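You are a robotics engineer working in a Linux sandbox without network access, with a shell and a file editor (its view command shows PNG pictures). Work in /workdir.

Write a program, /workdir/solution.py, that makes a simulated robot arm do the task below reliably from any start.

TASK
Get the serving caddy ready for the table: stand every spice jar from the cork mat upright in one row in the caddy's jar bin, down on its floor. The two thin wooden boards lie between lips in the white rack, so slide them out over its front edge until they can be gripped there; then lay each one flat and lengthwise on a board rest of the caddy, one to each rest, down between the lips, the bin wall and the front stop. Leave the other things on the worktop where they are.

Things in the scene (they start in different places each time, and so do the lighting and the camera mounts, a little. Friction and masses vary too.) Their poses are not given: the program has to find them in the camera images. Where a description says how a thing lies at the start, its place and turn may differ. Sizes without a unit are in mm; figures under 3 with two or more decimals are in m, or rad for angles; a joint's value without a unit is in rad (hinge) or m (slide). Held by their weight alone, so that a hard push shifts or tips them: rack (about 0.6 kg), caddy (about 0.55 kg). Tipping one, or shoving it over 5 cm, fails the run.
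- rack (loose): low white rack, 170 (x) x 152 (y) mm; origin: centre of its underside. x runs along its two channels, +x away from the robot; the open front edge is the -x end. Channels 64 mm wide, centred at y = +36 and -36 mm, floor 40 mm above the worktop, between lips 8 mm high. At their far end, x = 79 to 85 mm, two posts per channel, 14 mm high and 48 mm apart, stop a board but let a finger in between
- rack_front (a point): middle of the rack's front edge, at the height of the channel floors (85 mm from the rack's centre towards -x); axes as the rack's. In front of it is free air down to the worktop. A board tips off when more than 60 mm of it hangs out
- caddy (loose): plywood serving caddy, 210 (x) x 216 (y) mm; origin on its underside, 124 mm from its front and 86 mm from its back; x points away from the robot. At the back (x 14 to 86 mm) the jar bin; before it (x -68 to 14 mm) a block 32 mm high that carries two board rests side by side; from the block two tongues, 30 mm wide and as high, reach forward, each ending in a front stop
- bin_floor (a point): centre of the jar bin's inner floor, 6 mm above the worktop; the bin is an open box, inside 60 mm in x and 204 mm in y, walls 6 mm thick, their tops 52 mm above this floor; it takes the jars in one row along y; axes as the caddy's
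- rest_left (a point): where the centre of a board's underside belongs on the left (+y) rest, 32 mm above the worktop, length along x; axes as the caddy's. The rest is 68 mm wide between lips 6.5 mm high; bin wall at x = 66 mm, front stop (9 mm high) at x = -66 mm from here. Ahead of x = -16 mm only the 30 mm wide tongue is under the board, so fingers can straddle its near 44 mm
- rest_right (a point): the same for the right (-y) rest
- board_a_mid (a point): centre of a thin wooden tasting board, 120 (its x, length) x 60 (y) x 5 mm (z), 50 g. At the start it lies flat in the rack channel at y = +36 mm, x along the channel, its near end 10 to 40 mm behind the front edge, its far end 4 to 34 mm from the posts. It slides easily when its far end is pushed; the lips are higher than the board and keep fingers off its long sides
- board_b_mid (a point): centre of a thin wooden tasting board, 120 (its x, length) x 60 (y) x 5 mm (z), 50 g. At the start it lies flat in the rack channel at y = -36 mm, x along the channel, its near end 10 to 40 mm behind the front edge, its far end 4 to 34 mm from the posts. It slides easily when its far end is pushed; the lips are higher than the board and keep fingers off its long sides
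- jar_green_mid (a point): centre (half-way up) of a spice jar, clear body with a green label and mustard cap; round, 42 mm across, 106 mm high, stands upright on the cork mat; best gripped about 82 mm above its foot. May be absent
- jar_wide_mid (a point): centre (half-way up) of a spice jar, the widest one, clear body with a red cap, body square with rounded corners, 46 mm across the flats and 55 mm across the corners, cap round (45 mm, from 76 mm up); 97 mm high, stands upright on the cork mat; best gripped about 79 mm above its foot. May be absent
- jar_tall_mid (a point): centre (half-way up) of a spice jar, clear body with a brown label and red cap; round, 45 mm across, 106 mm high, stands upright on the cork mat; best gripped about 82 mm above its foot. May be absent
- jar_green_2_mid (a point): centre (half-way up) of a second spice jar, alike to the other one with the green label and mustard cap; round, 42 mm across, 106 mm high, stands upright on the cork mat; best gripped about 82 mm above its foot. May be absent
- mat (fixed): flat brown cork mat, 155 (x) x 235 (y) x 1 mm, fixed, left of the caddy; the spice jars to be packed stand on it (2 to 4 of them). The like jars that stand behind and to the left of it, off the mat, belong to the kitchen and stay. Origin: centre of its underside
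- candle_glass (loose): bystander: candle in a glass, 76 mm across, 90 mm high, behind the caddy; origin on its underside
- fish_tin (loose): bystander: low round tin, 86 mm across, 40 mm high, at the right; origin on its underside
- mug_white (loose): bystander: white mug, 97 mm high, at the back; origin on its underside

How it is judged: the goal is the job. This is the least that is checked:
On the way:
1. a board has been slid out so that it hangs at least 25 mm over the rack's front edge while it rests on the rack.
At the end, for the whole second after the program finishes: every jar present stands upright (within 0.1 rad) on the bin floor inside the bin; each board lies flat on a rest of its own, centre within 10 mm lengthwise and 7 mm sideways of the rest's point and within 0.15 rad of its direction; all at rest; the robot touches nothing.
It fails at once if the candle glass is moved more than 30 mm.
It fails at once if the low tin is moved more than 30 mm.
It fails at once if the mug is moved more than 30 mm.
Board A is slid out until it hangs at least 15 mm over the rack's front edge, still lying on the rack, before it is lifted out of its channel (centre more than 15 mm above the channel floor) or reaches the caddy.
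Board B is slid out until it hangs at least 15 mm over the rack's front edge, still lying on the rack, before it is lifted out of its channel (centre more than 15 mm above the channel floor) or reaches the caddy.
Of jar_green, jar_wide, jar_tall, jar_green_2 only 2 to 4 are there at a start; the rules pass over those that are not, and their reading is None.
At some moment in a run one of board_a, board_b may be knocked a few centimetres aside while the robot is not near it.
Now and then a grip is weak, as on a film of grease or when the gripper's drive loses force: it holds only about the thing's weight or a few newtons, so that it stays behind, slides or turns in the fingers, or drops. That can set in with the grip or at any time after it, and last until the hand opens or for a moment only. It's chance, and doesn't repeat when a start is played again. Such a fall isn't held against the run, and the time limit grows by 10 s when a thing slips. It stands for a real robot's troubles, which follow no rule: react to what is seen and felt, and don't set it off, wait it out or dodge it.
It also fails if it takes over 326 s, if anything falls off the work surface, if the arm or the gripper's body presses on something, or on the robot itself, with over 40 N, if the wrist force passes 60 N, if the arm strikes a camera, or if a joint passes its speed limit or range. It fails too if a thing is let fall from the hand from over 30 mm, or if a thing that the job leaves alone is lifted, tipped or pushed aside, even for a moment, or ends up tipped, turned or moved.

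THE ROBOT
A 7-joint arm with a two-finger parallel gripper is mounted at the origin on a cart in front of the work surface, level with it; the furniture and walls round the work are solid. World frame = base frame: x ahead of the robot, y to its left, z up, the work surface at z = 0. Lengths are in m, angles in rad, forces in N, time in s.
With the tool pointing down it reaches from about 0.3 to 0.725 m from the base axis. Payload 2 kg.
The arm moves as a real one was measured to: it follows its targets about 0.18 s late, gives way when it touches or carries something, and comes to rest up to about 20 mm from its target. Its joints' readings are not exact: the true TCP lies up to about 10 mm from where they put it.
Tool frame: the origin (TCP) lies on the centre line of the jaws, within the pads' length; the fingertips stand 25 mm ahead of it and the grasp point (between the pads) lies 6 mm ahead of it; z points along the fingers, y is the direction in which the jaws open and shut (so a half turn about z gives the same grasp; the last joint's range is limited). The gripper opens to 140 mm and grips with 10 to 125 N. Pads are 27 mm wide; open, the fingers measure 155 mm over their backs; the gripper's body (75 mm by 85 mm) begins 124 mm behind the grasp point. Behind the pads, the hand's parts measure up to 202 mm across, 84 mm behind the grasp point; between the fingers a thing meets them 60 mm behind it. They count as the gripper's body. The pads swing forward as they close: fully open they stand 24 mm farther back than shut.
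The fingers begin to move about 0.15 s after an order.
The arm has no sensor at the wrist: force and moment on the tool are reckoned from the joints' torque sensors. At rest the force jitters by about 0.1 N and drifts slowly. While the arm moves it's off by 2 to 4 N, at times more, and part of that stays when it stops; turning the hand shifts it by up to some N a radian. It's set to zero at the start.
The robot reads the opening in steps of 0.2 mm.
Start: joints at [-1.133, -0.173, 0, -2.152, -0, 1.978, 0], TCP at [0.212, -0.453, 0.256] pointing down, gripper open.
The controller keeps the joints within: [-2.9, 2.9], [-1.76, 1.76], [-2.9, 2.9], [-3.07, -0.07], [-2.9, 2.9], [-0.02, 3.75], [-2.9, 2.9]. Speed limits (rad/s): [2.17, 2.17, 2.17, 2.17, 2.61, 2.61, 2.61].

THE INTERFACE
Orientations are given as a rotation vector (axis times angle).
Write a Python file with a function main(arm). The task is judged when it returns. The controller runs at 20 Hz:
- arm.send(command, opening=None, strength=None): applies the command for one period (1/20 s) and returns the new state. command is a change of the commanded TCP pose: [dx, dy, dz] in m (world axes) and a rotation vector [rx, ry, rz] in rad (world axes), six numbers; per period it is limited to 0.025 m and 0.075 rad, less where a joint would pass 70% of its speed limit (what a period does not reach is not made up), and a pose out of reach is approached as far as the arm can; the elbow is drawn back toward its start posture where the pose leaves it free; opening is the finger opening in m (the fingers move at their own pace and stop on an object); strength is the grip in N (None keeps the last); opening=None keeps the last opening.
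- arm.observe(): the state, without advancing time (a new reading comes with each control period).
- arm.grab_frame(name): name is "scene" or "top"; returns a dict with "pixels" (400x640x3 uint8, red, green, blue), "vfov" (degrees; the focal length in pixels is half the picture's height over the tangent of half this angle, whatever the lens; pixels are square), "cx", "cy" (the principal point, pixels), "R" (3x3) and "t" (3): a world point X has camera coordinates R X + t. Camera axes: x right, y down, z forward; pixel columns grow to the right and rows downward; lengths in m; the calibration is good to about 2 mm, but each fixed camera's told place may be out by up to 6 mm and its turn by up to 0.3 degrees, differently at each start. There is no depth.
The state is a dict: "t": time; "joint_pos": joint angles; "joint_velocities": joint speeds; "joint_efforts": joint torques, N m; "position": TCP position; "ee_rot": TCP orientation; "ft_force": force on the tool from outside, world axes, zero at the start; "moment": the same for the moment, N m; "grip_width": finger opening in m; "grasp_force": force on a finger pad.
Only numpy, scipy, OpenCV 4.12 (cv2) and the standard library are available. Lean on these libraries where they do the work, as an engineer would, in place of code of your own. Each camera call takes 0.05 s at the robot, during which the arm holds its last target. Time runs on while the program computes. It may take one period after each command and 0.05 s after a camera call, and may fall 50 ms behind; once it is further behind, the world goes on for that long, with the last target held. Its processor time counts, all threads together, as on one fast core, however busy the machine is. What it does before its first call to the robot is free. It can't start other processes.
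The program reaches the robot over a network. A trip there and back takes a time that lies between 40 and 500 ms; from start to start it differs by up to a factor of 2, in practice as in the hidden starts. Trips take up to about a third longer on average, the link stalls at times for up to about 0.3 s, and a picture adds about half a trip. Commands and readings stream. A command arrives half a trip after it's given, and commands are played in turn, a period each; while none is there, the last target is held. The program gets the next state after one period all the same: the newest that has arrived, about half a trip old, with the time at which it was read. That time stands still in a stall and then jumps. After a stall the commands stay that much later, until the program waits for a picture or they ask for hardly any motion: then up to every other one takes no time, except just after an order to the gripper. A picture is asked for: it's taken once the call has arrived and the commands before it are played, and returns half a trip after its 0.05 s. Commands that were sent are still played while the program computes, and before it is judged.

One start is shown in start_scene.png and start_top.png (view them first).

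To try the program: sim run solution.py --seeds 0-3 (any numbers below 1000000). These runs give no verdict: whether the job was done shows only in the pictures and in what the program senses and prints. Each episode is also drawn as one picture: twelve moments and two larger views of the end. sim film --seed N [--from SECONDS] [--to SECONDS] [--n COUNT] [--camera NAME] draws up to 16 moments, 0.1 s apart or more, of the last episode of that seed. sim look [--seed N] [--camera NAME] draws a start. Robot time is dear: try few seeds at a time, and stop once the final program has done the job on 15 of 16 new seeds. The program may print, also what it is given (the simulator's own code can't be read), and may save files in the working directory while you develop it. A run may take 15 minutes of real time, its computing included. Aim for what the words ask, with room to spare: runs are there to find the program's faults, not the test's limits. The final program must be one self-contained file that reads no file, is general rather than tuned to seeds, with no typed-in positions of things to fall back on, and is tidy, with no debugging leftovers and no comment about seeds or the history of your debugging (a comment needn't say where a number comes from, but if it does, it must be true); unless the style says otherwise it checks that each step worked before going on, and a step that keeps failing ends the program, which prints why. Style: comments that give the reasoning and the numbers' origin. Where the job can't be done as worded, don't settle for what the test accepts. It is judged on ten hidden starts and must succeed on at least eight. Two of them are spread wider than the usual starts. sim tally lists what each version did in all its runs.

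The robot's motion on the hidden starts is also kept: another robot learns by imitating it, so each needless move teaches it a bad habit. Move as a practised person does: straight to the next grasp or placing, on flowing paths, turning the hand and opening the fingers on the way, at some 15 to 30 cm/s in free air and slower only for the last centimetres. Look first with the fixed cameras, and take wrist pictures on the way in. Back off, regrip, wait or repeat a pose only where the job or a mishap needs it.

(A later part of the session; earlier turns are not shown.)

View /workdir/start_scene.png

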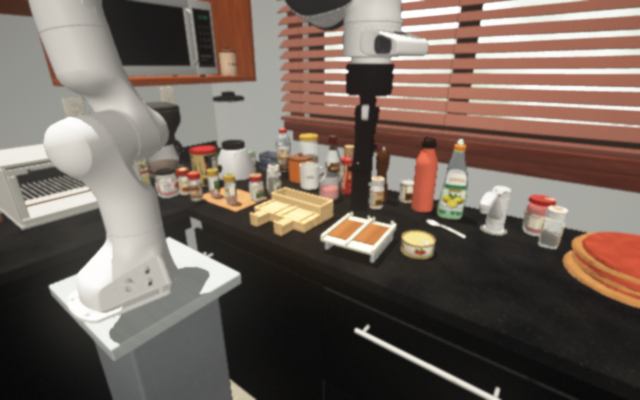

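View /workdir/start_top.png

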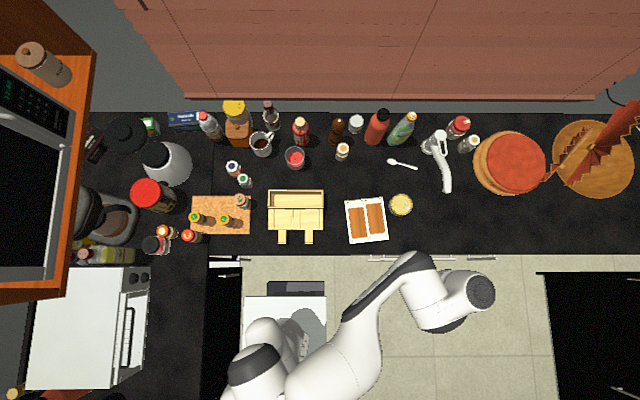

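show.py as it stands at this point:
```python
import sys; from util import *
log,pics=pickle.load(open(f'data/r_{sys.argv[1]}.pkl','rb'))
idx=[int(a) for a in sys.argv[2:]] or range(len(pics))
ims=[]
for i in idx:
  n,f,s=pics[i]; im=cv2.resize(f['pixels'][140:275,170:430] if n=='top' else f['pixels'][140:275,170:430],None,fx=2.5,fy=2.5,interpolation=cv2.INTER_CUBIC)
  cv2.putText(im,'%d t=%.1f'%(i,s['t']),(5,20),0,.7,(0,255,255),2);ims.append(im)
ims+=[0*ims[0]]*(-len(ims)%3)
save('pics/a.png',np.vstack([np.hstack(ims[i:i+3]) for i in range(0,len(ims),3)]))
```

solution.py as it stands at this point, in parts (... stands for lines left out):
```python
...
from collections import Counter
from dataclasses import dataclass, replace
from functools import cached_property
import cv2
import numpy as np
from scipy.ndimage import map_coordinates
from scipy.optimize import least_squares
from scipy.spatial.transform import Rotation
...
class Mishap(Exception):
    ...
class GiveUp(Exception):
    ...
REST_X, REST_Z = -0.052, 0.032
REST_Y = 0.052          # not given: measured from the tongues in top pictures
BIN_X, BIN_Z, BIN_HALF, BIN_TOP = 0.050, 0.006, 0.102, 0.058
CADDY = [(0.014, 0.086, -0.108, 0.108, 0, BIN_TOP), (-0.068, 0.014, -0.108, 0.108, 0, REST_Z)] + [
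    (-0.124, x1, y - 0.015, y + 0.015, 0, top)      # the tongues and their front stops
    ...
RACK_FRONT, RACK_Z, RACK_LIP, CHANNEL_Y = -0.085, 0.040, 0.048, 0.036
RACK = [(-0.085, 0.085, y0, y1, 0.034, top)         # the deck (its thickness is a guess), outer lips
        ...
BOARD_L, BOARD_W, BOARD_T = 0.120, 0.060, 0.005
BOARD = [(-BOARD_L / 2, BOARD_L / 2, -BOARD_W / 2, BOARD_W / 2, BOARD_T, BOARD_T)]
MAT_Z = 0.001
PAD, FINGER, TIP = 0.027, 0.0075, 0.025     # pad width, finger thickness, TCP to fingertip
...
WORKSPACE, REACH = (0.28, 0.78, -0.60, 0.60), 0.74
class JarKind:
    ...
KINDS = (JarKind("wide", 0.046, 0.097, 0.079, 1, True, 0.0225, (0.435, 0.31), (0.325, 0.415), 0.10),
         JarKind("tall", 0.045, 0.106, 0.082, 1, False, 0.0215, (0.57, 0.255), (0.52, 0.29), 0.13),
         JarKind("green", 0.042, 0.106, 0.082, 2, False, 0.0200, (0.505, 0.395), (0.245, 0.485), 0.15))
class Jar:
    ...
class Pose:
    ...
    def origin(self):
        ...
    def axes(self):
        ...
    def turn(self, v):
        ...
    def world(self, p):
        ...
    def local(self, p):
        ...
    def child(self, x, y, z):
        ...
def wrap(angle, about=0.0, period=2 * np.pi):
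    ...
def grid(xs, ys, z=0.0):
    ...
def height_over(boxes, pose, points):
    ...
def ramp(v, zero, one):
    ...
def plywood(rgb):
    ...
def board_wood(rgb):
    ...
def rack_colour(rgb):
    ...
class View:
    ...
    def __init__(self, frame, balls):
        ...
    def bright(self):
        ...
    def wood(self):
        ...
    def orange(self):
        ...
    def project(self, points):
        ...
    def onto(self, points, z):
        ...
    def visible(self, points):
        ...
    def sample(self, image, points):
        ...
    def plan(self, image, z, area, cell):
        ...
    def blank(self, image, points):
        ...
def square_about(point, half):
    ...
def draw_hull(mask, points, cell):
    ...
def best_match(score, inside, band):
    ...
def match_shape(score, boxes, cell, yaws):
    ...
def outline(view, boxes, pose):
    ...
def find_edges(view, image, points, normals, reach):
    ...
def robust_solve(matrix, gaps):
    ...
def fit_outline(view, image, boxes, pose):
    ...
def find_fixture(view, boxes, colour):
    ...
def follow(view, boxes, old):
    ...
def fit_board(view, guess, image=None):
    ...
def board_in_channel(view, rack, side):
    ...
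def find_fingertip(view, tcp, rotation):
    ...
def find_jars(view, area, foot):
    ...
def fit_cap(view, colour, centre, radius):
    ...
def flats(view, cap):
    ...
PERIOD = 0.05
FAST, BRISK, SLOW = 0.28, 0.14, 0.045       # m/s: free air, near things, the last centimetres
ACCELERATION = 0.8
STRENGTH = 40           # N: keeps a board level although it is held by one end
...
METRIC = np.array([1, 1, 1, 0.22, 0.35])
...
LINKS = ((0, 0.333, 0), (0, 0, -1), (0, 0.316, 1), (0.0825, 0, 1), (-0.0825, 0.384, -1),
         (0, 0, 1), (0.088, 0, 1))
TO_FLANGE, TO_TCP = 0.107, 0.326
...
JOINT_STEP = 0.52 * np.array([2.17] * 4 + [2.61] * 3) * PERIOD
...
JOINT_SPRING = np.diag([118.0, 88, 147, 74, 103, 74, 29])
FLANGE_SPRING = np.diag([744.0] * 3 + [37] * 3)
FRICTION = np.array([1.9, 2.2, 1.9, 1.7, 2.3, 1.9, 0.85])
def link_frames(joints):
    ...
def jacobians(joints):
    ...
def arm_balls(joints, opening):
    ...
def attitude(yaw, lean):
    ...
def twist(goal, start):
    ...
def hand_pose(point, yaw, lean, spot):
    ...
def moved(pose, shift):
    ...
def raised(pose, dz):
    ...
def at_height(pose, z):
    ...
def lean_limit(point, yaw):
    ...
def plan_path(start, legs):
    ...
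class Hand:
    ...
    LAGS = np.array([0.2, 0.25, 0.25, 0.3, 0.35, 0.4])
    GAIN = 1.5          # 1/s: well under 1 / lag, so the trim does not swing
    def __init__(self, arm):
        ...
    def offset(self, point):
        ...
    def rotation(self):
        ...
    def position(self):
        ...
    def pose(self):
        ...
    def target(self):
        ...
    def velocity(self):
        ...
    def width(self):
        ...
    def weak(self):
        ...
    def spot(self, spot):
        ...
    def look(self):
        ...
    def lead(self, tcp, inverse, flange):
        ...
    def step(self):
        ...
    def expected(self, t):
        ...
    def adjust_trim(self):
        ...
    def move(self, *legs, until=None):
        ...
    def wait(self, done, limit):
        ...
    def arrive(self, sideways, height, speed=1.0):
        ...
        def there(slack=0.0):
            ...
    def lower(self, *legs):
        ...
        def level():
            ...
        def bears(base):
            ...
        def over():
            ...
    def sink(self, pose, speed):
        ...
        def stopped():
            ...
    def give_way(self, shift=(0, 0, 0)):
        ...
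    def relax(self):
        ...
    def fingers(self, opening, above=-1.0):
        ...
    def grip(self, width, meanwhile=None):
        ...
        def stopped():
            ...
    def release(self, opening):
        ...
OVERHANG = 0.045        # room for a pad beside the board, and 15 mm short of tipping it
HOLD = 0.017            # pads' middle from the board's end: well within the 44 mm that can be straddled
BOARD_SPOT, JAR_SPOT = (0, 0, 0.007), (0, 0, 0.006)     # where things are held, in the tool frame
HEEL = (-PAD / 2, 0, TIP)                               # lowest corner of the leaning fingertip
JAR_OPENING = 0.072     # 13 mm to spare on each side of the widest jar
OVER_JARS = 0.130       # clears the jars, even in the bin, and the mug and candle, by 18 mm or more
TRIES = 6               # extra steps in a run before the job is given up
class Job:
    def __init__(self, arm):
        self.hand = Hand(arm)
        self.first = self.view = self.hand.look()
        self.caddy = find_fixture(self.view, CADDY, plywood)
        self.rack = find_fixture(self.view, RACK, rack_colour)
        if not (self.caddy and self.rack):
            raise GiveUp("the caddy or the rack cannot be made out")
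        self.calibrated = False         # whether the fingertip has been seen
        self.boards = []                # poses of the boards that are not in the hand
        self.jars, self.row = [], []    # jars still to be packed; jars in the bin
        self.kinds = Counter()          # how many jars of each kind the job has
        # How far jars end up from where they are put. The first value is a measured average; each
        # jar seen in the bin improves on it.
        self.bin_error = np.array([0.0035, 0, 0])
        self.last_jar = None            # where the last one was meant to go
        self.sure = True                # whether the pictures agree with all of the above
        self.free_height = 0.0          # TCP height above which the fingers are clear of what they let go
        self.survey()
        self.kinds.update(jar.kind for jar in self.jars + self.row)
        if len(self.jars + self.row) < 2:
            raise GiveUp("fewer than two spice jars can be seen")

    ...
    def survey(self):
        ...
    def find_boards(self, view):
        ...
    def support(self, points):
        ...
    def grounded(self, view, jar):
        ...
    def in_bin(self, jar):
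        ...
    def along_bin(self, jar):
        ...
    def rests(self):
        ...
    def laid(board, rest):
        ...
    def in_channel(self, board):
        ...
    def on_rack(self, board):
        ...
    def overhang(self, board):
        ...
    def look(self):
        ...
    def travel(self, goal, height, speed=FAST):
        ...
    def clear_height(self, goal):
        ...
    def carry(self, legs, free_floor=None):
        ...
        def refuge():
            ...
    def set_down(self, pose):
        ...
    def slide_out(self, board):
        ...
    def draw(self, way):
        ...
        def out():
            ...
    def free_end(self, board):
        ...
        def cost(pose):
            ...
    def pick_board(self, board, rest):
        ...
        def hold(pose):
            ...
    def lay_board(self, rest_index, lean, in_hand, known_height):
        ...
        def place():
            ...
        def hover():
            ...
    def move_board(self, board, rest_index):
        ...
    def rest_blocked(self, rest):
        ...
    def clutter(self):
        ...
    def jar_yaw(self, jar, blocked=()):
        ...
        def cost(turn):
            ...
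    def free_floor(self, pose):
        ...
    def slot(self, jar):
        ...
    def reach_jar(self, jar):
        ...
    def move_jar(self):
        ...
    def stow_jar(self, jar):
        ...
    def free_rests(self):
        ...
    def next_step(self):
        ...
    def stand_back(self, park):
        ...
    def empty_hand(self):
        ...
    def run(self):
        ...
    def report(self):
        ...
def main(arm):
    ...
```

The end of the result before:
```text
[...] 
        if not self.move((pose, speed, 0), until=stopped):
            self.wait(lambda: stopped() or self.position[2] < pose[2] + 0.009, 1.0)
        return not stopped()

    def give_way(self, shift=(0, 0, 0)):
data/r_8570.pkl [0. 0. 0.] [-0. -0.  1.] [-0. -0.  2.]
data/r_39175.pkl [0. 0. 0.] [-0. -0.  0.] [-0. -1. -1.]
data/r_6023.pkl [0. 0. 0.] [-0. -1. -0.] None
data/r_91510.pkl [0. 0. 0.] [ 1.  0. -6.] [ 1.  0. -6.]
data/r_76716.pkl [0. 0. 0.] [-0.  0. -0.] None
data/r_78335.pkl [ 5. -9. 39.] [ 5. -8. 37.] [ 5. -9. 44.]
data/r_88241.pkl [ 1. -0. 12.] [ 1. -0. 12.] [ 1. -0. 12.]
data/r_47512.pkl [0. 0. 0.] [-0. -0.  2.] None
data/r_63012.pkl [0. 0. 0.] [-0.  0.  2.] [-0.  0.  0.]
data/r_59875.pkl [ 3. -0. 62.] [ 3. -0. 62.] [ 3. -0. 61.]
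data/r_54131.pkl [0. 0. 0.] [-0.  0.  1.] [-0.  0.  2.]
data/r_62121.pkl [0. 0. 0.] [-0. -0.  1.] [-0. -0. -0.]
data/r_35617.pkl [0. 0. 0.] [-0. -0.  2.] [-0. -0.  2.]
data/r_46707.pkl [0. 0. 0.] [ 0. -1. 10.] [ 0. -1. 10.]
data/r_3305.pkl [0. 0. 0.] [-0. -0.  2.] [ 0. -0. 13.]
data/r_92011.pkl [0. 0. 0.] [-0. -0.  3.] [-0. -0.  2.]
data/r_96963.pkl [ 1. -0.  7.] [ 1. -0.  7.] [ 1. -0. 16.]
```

```bash
cd /workdir; cat src.py rec.py > dev.py; sim run dev.py --seeds 505 2>&1 | grep -v -e 'tip contrast' -e drawn -e hover -e overhang; sed 's/np.array(\[0.0035, 0, 0\])/np.array([0.014, 0, 0])/' dev.py > dev2.py; sim run dev2.py --seeds 502 2>&1 | grep -v -e 'tip contrast' -e drawn -e hover -e overhang
```

```text
seed 505: ran (47.14 s, 0.19 s of it while the program computed)
  peaks (forces smoothed over 0.04 s; joint_speed as a share of its limit): {'wrist_N': 9.94, 'joint_speed': 0.53}
  printed:
    [0.2] survey [0.571, -0.124, -0.072, 0.0] [0.484, -0.363, 0.201, 0.0] [0.486, -0.325, 0.2, 0.04] [0.505, -0.395, 0.203, 0.04] [('wide', [0.445, 0.155, 0.001]), ('tall', [0.567, 0.395, 0.001])] 0
    [3.3] touch [5.0, 6.0, -0.1] [5.5, -0.1, 7.6, 3.7, 12.6] [-2.6, 1.9, 2.5]
    [7.8] gripped 0.058 40.4704 [-1.9, -0.7, -1.5, 0.5, -4.7]
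    [10.9] gate [-1.5, 0.0, 1.1, 0.1, -2.8]
    [11.5] down None [0.4, 0.4, 1.6, -2.1, -0.7]
    [15.1] touch [4.0, 6.5, -0.5] [4.1, -2.2, 10.9, -0.7, 14.3] [-1.1, 1.5, 3.1]
    [19.7] gripped 0.058 40.3829 [-1.6, -0.2, -0.4, 1.8, -4.3]
    [22.6] gate [-2.0, 0.1, 1.2, -0.4, -2.3]
    [23.2] down None [0.5, 0.6, 2.3, -5.0, 1.1]
    [27.6] wide at grasp [-1.1, -1.1, 6.2, 3.9, 2.0] yaw 0.6591 0.0655
    [28.1] gripped 0.0435 40.551 [0.6, -0.4, -0.2, 2.4, 1.1]
    [31.0] gate [-2.8, 1.7, 17.4, 1.8, 5.0] 0.0435
    [32.5] down True [2.0, -0.5, 2.6, -2.2, 0.1] y -0.0413 0
    [37.8] blocked 0.4521 0.3825 [3.7, 3.8, 12.7, -2.1, 2.2]
    [38.3] tall at grasp [0.8, 0.4, -3.8, -0.2, 11.0] yaw -1.0474 0.3825
    [38.8] jar error [3.8, -1.7, 0.0]
    [39.0] gripped 0.0424 40.1582 [0.3, -0.9, 4.3, -0.5, -1.5]
    [42.2] gate [-0.2, 2.1, 22.1, -4.9, 2.2] 0.0424
    [43.5] down False [-1.0, 1.0, 0.8, 0.3, 1.6] y 0.0411 0
    [45.7] survey [0.571, -0.124, -0.072, 0.0] [0.485, -0.365, 0.204, 0.0] [0.525, -0.068, -0.066, 0.032] [0.507, -0.168, -0.071, 0.032] [] 2
    Done. Boards from their rests' points (mm): [[1.9, 0.0], [-8.8, 3.6]] Jars from the bin's middle (mm): [[4.0, -43.0], [3.0, 47.0]]
    KEY 96963
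1 run
seed 502: ran (52.13 s, 0.32 s of it while the program computed)
  peaks (forces smoothed over 0.04 s; joint_speed as a share of its limit): {'wrist_N': 7.95, 'joint_speed': 0.58}
  printed:
    [0.2] survey [0.491, -0.025, 0.172, 0.0] [0.424, -0.371, -0.017, 0.0] [0.428, -0.336, -0.012, 0.04] [0.423, -0.407, -0.022, 0.04] [('wide', [0.506, 0.2, 0.001]), ('tall', [0.406, 0.366, 0.001])] 0
    [3.3] touch [6.0, 1.0, 0.3] [6.0, -0.8, 8.7, 5.6, 17.2] [-3.1, 2.1, 5.4]
    [8.1] gripped 0.058 40.6876 [-0.1, -0.2, -1.1, 5.2, -8.1]
    [11.6] gate [-1.2, 1.4, 3.4, 4.4, 3.7]
    [12.2] down None [1.2, -0.7, 2.8, -8.9, 3.0]
    [16.4] touch [6.5, 1.0, 0.1] [3.3, -2.9, 13.7, -0.5, 16.9] [-3.2, 2.2, 5.6]
    [20.7] gripped 0.058 41.0017 [-0.6, 0.8, 0.1, 2.4, -4.6]
    22.1 s: the grip went weak
    [24.7] survey [0.491, -0.025, 0.172, 0.0] [0.424, -0.372, -0.002, 0.0] [0.353, -0.407, -0.011, 0.04] [0.43, 0.016, 0.158, 0.032] [('wide', [0.506, 0.2, 0.001]), ('tall', [0.406, 0.366, 0.001])] 0
    [27.8] gripped 0.058 40.724 [0.1, -2.1, -0.0, -0.6, -5.4]
    [31.2] gate [-0.0, -0.1, 2.8, 15.4, 3.3]
    [31.9] down None [0.4, 0.7, 2.4, -2.8, 2.8]
    [36.0] wide at grasp [1.7, -0.3, 6.6, 6.0, 1.2] yaw 0.1365 0.0131
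    [36.5] gripped 0.0435 40.3423 [2.5, 1.2, 1.1, 5.9, 0.0]
    [38.7] gate [0.2, 0.4, 26.3, 2.6, -1.2] 0.0435
    [40.0] down False [2.0, 0.1, 0.8, 1.1, -0.9] y -0.0413 0
    [44.0] tall at grasp [0.8, 1.3, 5.9, -2.2, -1.0] yaw -0.0022 0.0
    [44.3] jar error [-7.6, -2.1, 0.0]
    [44.5] gripped 0.043 39.6271 [1.2, 1.8, 0.2, -1.6, 0.0]
    [47.0] gate [-2.0, 2.2, 27.4, -1.6, 0.7] 0.043
    [48.3] down False [-0.7, 0.3, 1.0, 0.5, 0.8] y 0.0414 0
    [50.7] survey [0.491, -0.025, 0.172, 0.0] [0.424, -0.372, -0.002, 0.0] [0.434, 0.02, 0.178, 0.032] [0.449, -0.084, 0.201, 0.032] [] 2
    Done. Boards from their rests' points (mm): [[3.4, 2.6], [-0.2, 1.3]] Jars from the bin's middle (mm): [[-8.0, -42.0], [-7.0, 44.0]]
    KEY 92011
1 run
```

```bash
cd /workdir; sed 's/np.array(\[0.0035, 0, 0\])/np.array([0.0185, 0, 0])/' dev.py > dev2.py; sim run dev2.py --seeds 502 2>&1 | grep -v -e 'tip contrast' -e drawn -e hover -e overhang | grep -e peaks -e '\[[345].\.' -e Done -e Stop -e ' s: '; python -c "
import cv2,glob,os,numpy as np
a=cv2.imread(sorted(glob.glob('pics/film_*_505.png'),key=os.path.getmtime)[-1])
cv2.imwrite('pics/a.png',cv2.resize(np.hstack([a[840:950,245:355],a[860:970,850:960]]),None,fx=6,fy=6,interpolation=cv2.INTER_CUBIC))"
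```

View /workdir/pics/a.png

```text
  peaks (forces smoothed over 0.04 s; joint_speed as a share of its limit): {'wrist_N': 18.61, 'joint_speed': 0.58}
    [31.2] gate [0.3, 0.6, 26.1, 1.4, -0.3] 0.0435
    [31.9] down True [1.6, -0.1, 51.7, 0.9, 1.6] y -0.0413 0
    [33.6] down True [-1.3, 0.2, 51.9, 1.1, -1.1] y -0.0413 0
    [36.0] down False [-0.4, -0.5, 1.0, 0.8, -0.3] y -0.0413 0
    [39.8] tall at grasp [1.2, 1.4, 7.0, -2.5, -1.4] yaw -0.0025 0.0
    [40.1] jar error [-6.3, -1.5, 0.0]
    [40.3] gripped 0.0428 39.6031 [1.1, 2.0, 1.3, -1.2, -0.9]
    [42.9] gate [-1.6, 2.1, 28.7, -1.8, 0.2] 0.0428
    [44.3] down False [-0.3, 0.4, 1.1, 0.8, 0.6] y 0.0416 0
    [46.6] survey [0.491, -0.025, 0.172, 0.0] [0.424, -0.371, -0.017, 0.0] [0.43, 0.016, 0.162, 0.032] [0.449, -0.085, 0.17, 0.032] [] 2
    Done. Boards from their rests' points (mm): [[-1.7, -1.3], [-0.2, 0.6]] Jars from the bin's middle (mm): [[-6.0, -42.0], [-4.0, 45.0]]
```

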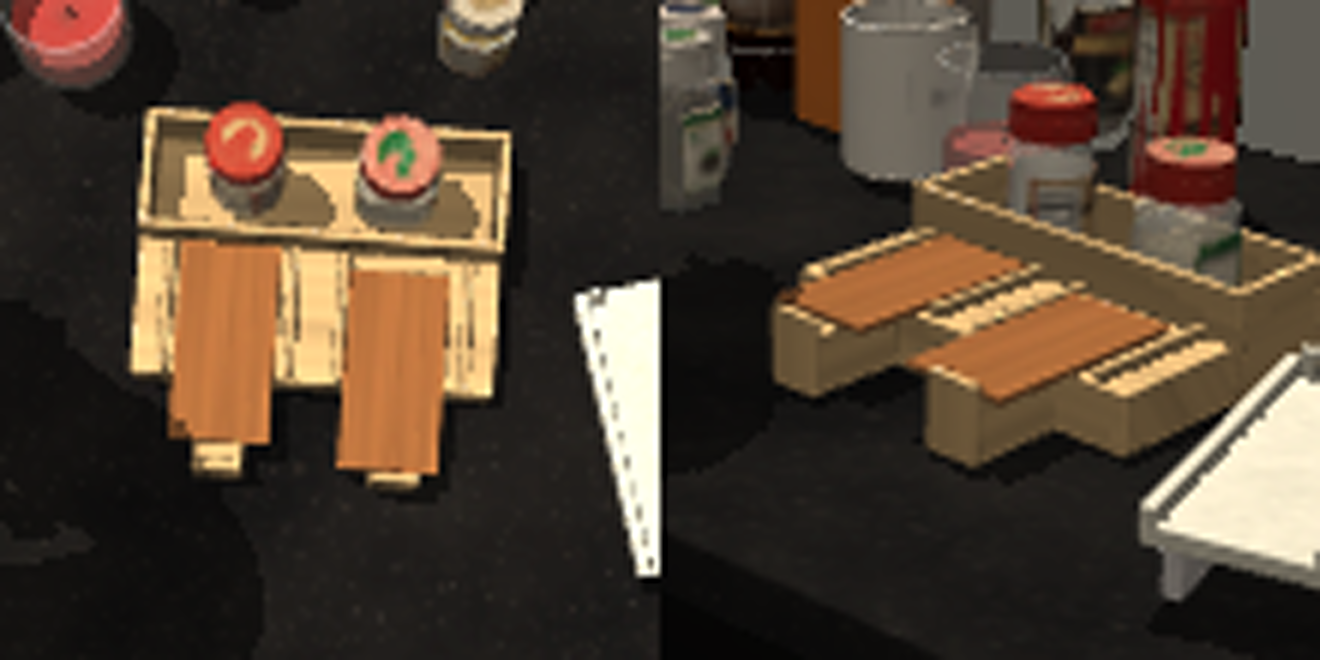

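```bash
cd /workdir; grep -v '#D' src.py > solution.py; python -m pyflakes solution.py; awk 'length>120' solution.py; sed -n '/    def reach_jar/,$p' solution.py
```

```text
    def reach_jar(self, jar):
        """Bring the open fingers down round a jar.

        One picture shows where the kitchen's things are but not how tall, so beside them the hand
        goes down gently, and if one stops it, it tries another turn.
        """
        hand, kind, blocked = self.hand, jar.kind, []
        hand.fingers(JAR_OPENING, above=self.free_height)
        for _ in range(3):
            cost, yaw = self.jar_yaw(jar, blocked)
            grasp = hand_pose(jar.foot + [0, 0, kind.grip], yaw, 0, JAR_SPOT)
            above = raised(grasp, kind.height - kind.grip + 0.03)       # fingertips 11 mm over the cap
            hand.move(*self.travel(above, max(OVER_JARS + 0.035, above[2] + 0.02)))
            hand.arrive(0.006, 0.035)
            if hand.sink(grasp, 0.06 if cost > 0.2 else BRISK):         # turning alone costs 0.16 at most
                hand.arrive(0.004, 0.009)
                return
            hand.give_way((0, 0, 0.006))
            if hand.target[2] < above[2] - 0.033:                       # 22 mm of the pads are on it: enough
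                hand.arrive(0.004, 0.004)
                return
            blocked.append(yaw)
        raise Mishap("there is no room for the fingers round a jar")

    def move_jar(self):
        hand = self.hand
        # Nearest the caddy first, unless it is hemmed in; a jar that is in the bin's way goes before all.
        jar = min(self.jars, key=lambda j: self.jar_yaw(j)[0] + self.along_bin(j) - 9 * self.in_bin(j))
        self.reach_jar(jar)
        self.jars.remove(jar)
        hand.grip(jar.kind.width, meanwhile=self.look)
        start = hand.pose
        try:
            self.stow_jar(jar)
        except Mishap:
            if hand.held:       # let go over the bin it could topple, so it goes back to where it stood
                hand.relax()
                hand.move(*self.travel(raised(start, 0.03), start[2] + OVER_JARS))
                self.set_down(start)
            raise

    def stow_jar(self, jar):
        """Carry the jar just gripped to its slot and stand it on the bin's floor."""
        hand, rim = self.hand, BIN_TOP - BIN_Z
        foot = hand.rotation.inv().apply(jar.foot - hand.position) * [1, 0, 1]      # the jaws centre it
        y, sidestep = self.slot(jar)
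        goal = self.caddy.world([BIN_X, y, BIN_Z])
        aim = hand_pose(goal - self.bin_error, self.caddy.yaw + np.pi / 2, hand.pose[4], foot)
        # Beside a neighbour it must be in line before it sinks below that jar's cap.
        gate = 0.116 if self.row and self.along_bin(self.row[-1]) > y - 0.062 else rim + 0.012
        self.carry(self.travel(moved(aim, self.caddy.turn([0, sidestep, gate])), aim[2] + OVER_JARS), self.free_floor)
        hand.arrive(0.004, 0.04)
        # If it meets the rim it is tried again on either side, by a little more than its 7 mm of play.
        shift, across = np.zeros(3), [-0.008, 0.008]
        while True:
            place = moved(aim, self.caddy.turn(shift))
            entry = moved(place, self.caddy.turn([0, sidestep, 0]))
            # At 7 cm/s a touch is felt before the arm presses with more than about 15 N.
            touched = hand.lower((raised(entry, rim + 0.004), BRISK, 0), (raised(entry, rim - 0.012), 0.07, 0.01),
                                 (raised(place, 0.01), 0.07, 0), (raised(place, -0.002), SLOW, 0))
            short = hand.pose[2] - place[2]
            # A jar that has slid in the fingers meets the floor early, but by less than the rim's height.
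            if not touched or short < rim - 0.008:
                break
            if not across:
                raise Mishap("the jar does not go into the bin")
            if short > rim + 0.02 and shift[1] <= 0:        # on its neighbour's cap
                shift[1] = 0.005
            else:                                           # on a long wall, or on an end wall close by
                at_end = abs(y + sidestep) + jar.kind.width / 2 > BIN_HALF - 0.008
                shift[:2] = across.pop(0), -0.003 * np.sign(y) * at_end
            hand.relax()
            above = moved(aim, self.caddy.turn(shift + [0, sidestep, short + 0.012]))
            hand.move((at_height(hand.target, above[2]), 0.08, 0.004), (above, 0.08, 0))
            hand.arrive(0.002, 0.01)
        hand.release(jar.kind.width + 0.018)
        self.bin_error -= self.caddy.turn([shift[0], 0, 0])
        self.row.append(replace(jar, foot=goal))
        self.last_jar, self.free_height = goal, OVER_JARS + 0.01

    # ---- the whole job
    def free_rests(self):
        return [i for i, rest in enumerate(self.rests) if not any(self.laid(b, rest) for b in self.boards)]

    def next_step(self):
        """Move one thing to where it belongs: a board if the way is free, else a jar."""
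        astray = [b for b in self.boards if not any(self.laid(b, rest) for rest in self.rests)]
        if astray:
            # A board that is in the way goes first: one that is loose, then one that sticks out.
            board = max(astray, key=lambda b: (not self.in_channel(b), self.overhang(b) > 0, b.y))
            nearby = [i for i in self.free_rests() if np.linalg.norm(self.rests[i].origin - board.origin) < 0.05]
            usable = [i for i in nearby or self.free_rests() if not self.rest_blocked(self.rests[i])]
            if usable and (self.calibrated or self.on_rack(board)):
                self.move_board(board, usable[0])
                return
        if not (self.jars and self.calibrated):
            raise GiveUp("the boards lie so that the job cannot go on")
        self.move_jar()

    def stand_back(self, park):
        """Rise, move to a place (x, y) out of the camera's way and take a picture."""
        hand = self.hand
        goal = np.r_[park, 0.2, np.clip(hand.target[3], -0.5, 1.8), 0]
        hand.move(*self.travel(goal, goal[2]))
        hand.wait(lambda: np.linalg.norm(hand.position - goal[:3]) < 0.03, 1.0)
        self.view = hand.look()

    def empty_hand(self):
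        """After a mishap, set down whatever is still between the fingers."""
        hand = self.hand
        hand.held, hand.order = None, {}
        hand.relax()
        opening = hand.width
        hand.wait(lambda: hand.width < 0.002, 0.4)
        if 0.002 < hand.width <= opening + 0.001 and hand.state["grasp_force"] > 3:
            hand.lower((at_height(hand.target, TIP), 0.06, 0))
            hand.release(hand.width + 0.025)

    def run(self):
        troubles, steps = [], 0
        while self.jars or self.free_rests():
            try:
                self.next_step()
                if not self.sure:
                    raise Mishap("things are not where they were left")
                if not (self.jars or self.free_rests()):
                    self.stand_back(self.caddy.world([-0.06, 0.26, 0])[:2])
                    self.survey()
            except Mishap as mishap:
                print(f"{self.hand.state['t']:.1f} s: {mishap}")
                troubles.append(str(mishap))
                self.empty_hand()
                # Beside the base, on the nearer side, the arm hides least of the worktop.
                self.stand_back((0.19, np.copysign(0.25, self.hand.position[1] + 0.1)))
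                self.survey()
            steps += 1
            if steps > sum(self.kinds.values()) + 2 + TRIES:
                raise GiveUp("steps keep failing: " + ("; ".join(troubles) or "things do not stay in place"))
        if len(self.row) < sum(self.kinds.values()):
            raise GiveUp("a jar is missing from the bin and cannot be seen standing")

    def report(self):
        boards = [rest.local(b.origin)[:2] for rest in self.rests for b in self.boards if self.laid(b, rest)]
        jars = [self.caddy.local(jar.foot)[:2] - [BIN_X, 0] for jar in self.row]
        print("Done. Boards from their rests' points (mm):", np.round(np.array(boards) * 1e3, 1).tolist(),
              "Jars from the bin's middle (mm):", np.round(np.array(jars) * 1e3).tolist())


def main(arm):
    try:
        job = Job(arm)
        job.run()
        job.report()
    except (GiveUp, Mishap) as reason:      # a Mishap gets here only if recovering from one fails
        print("Stopped:", reason)
```

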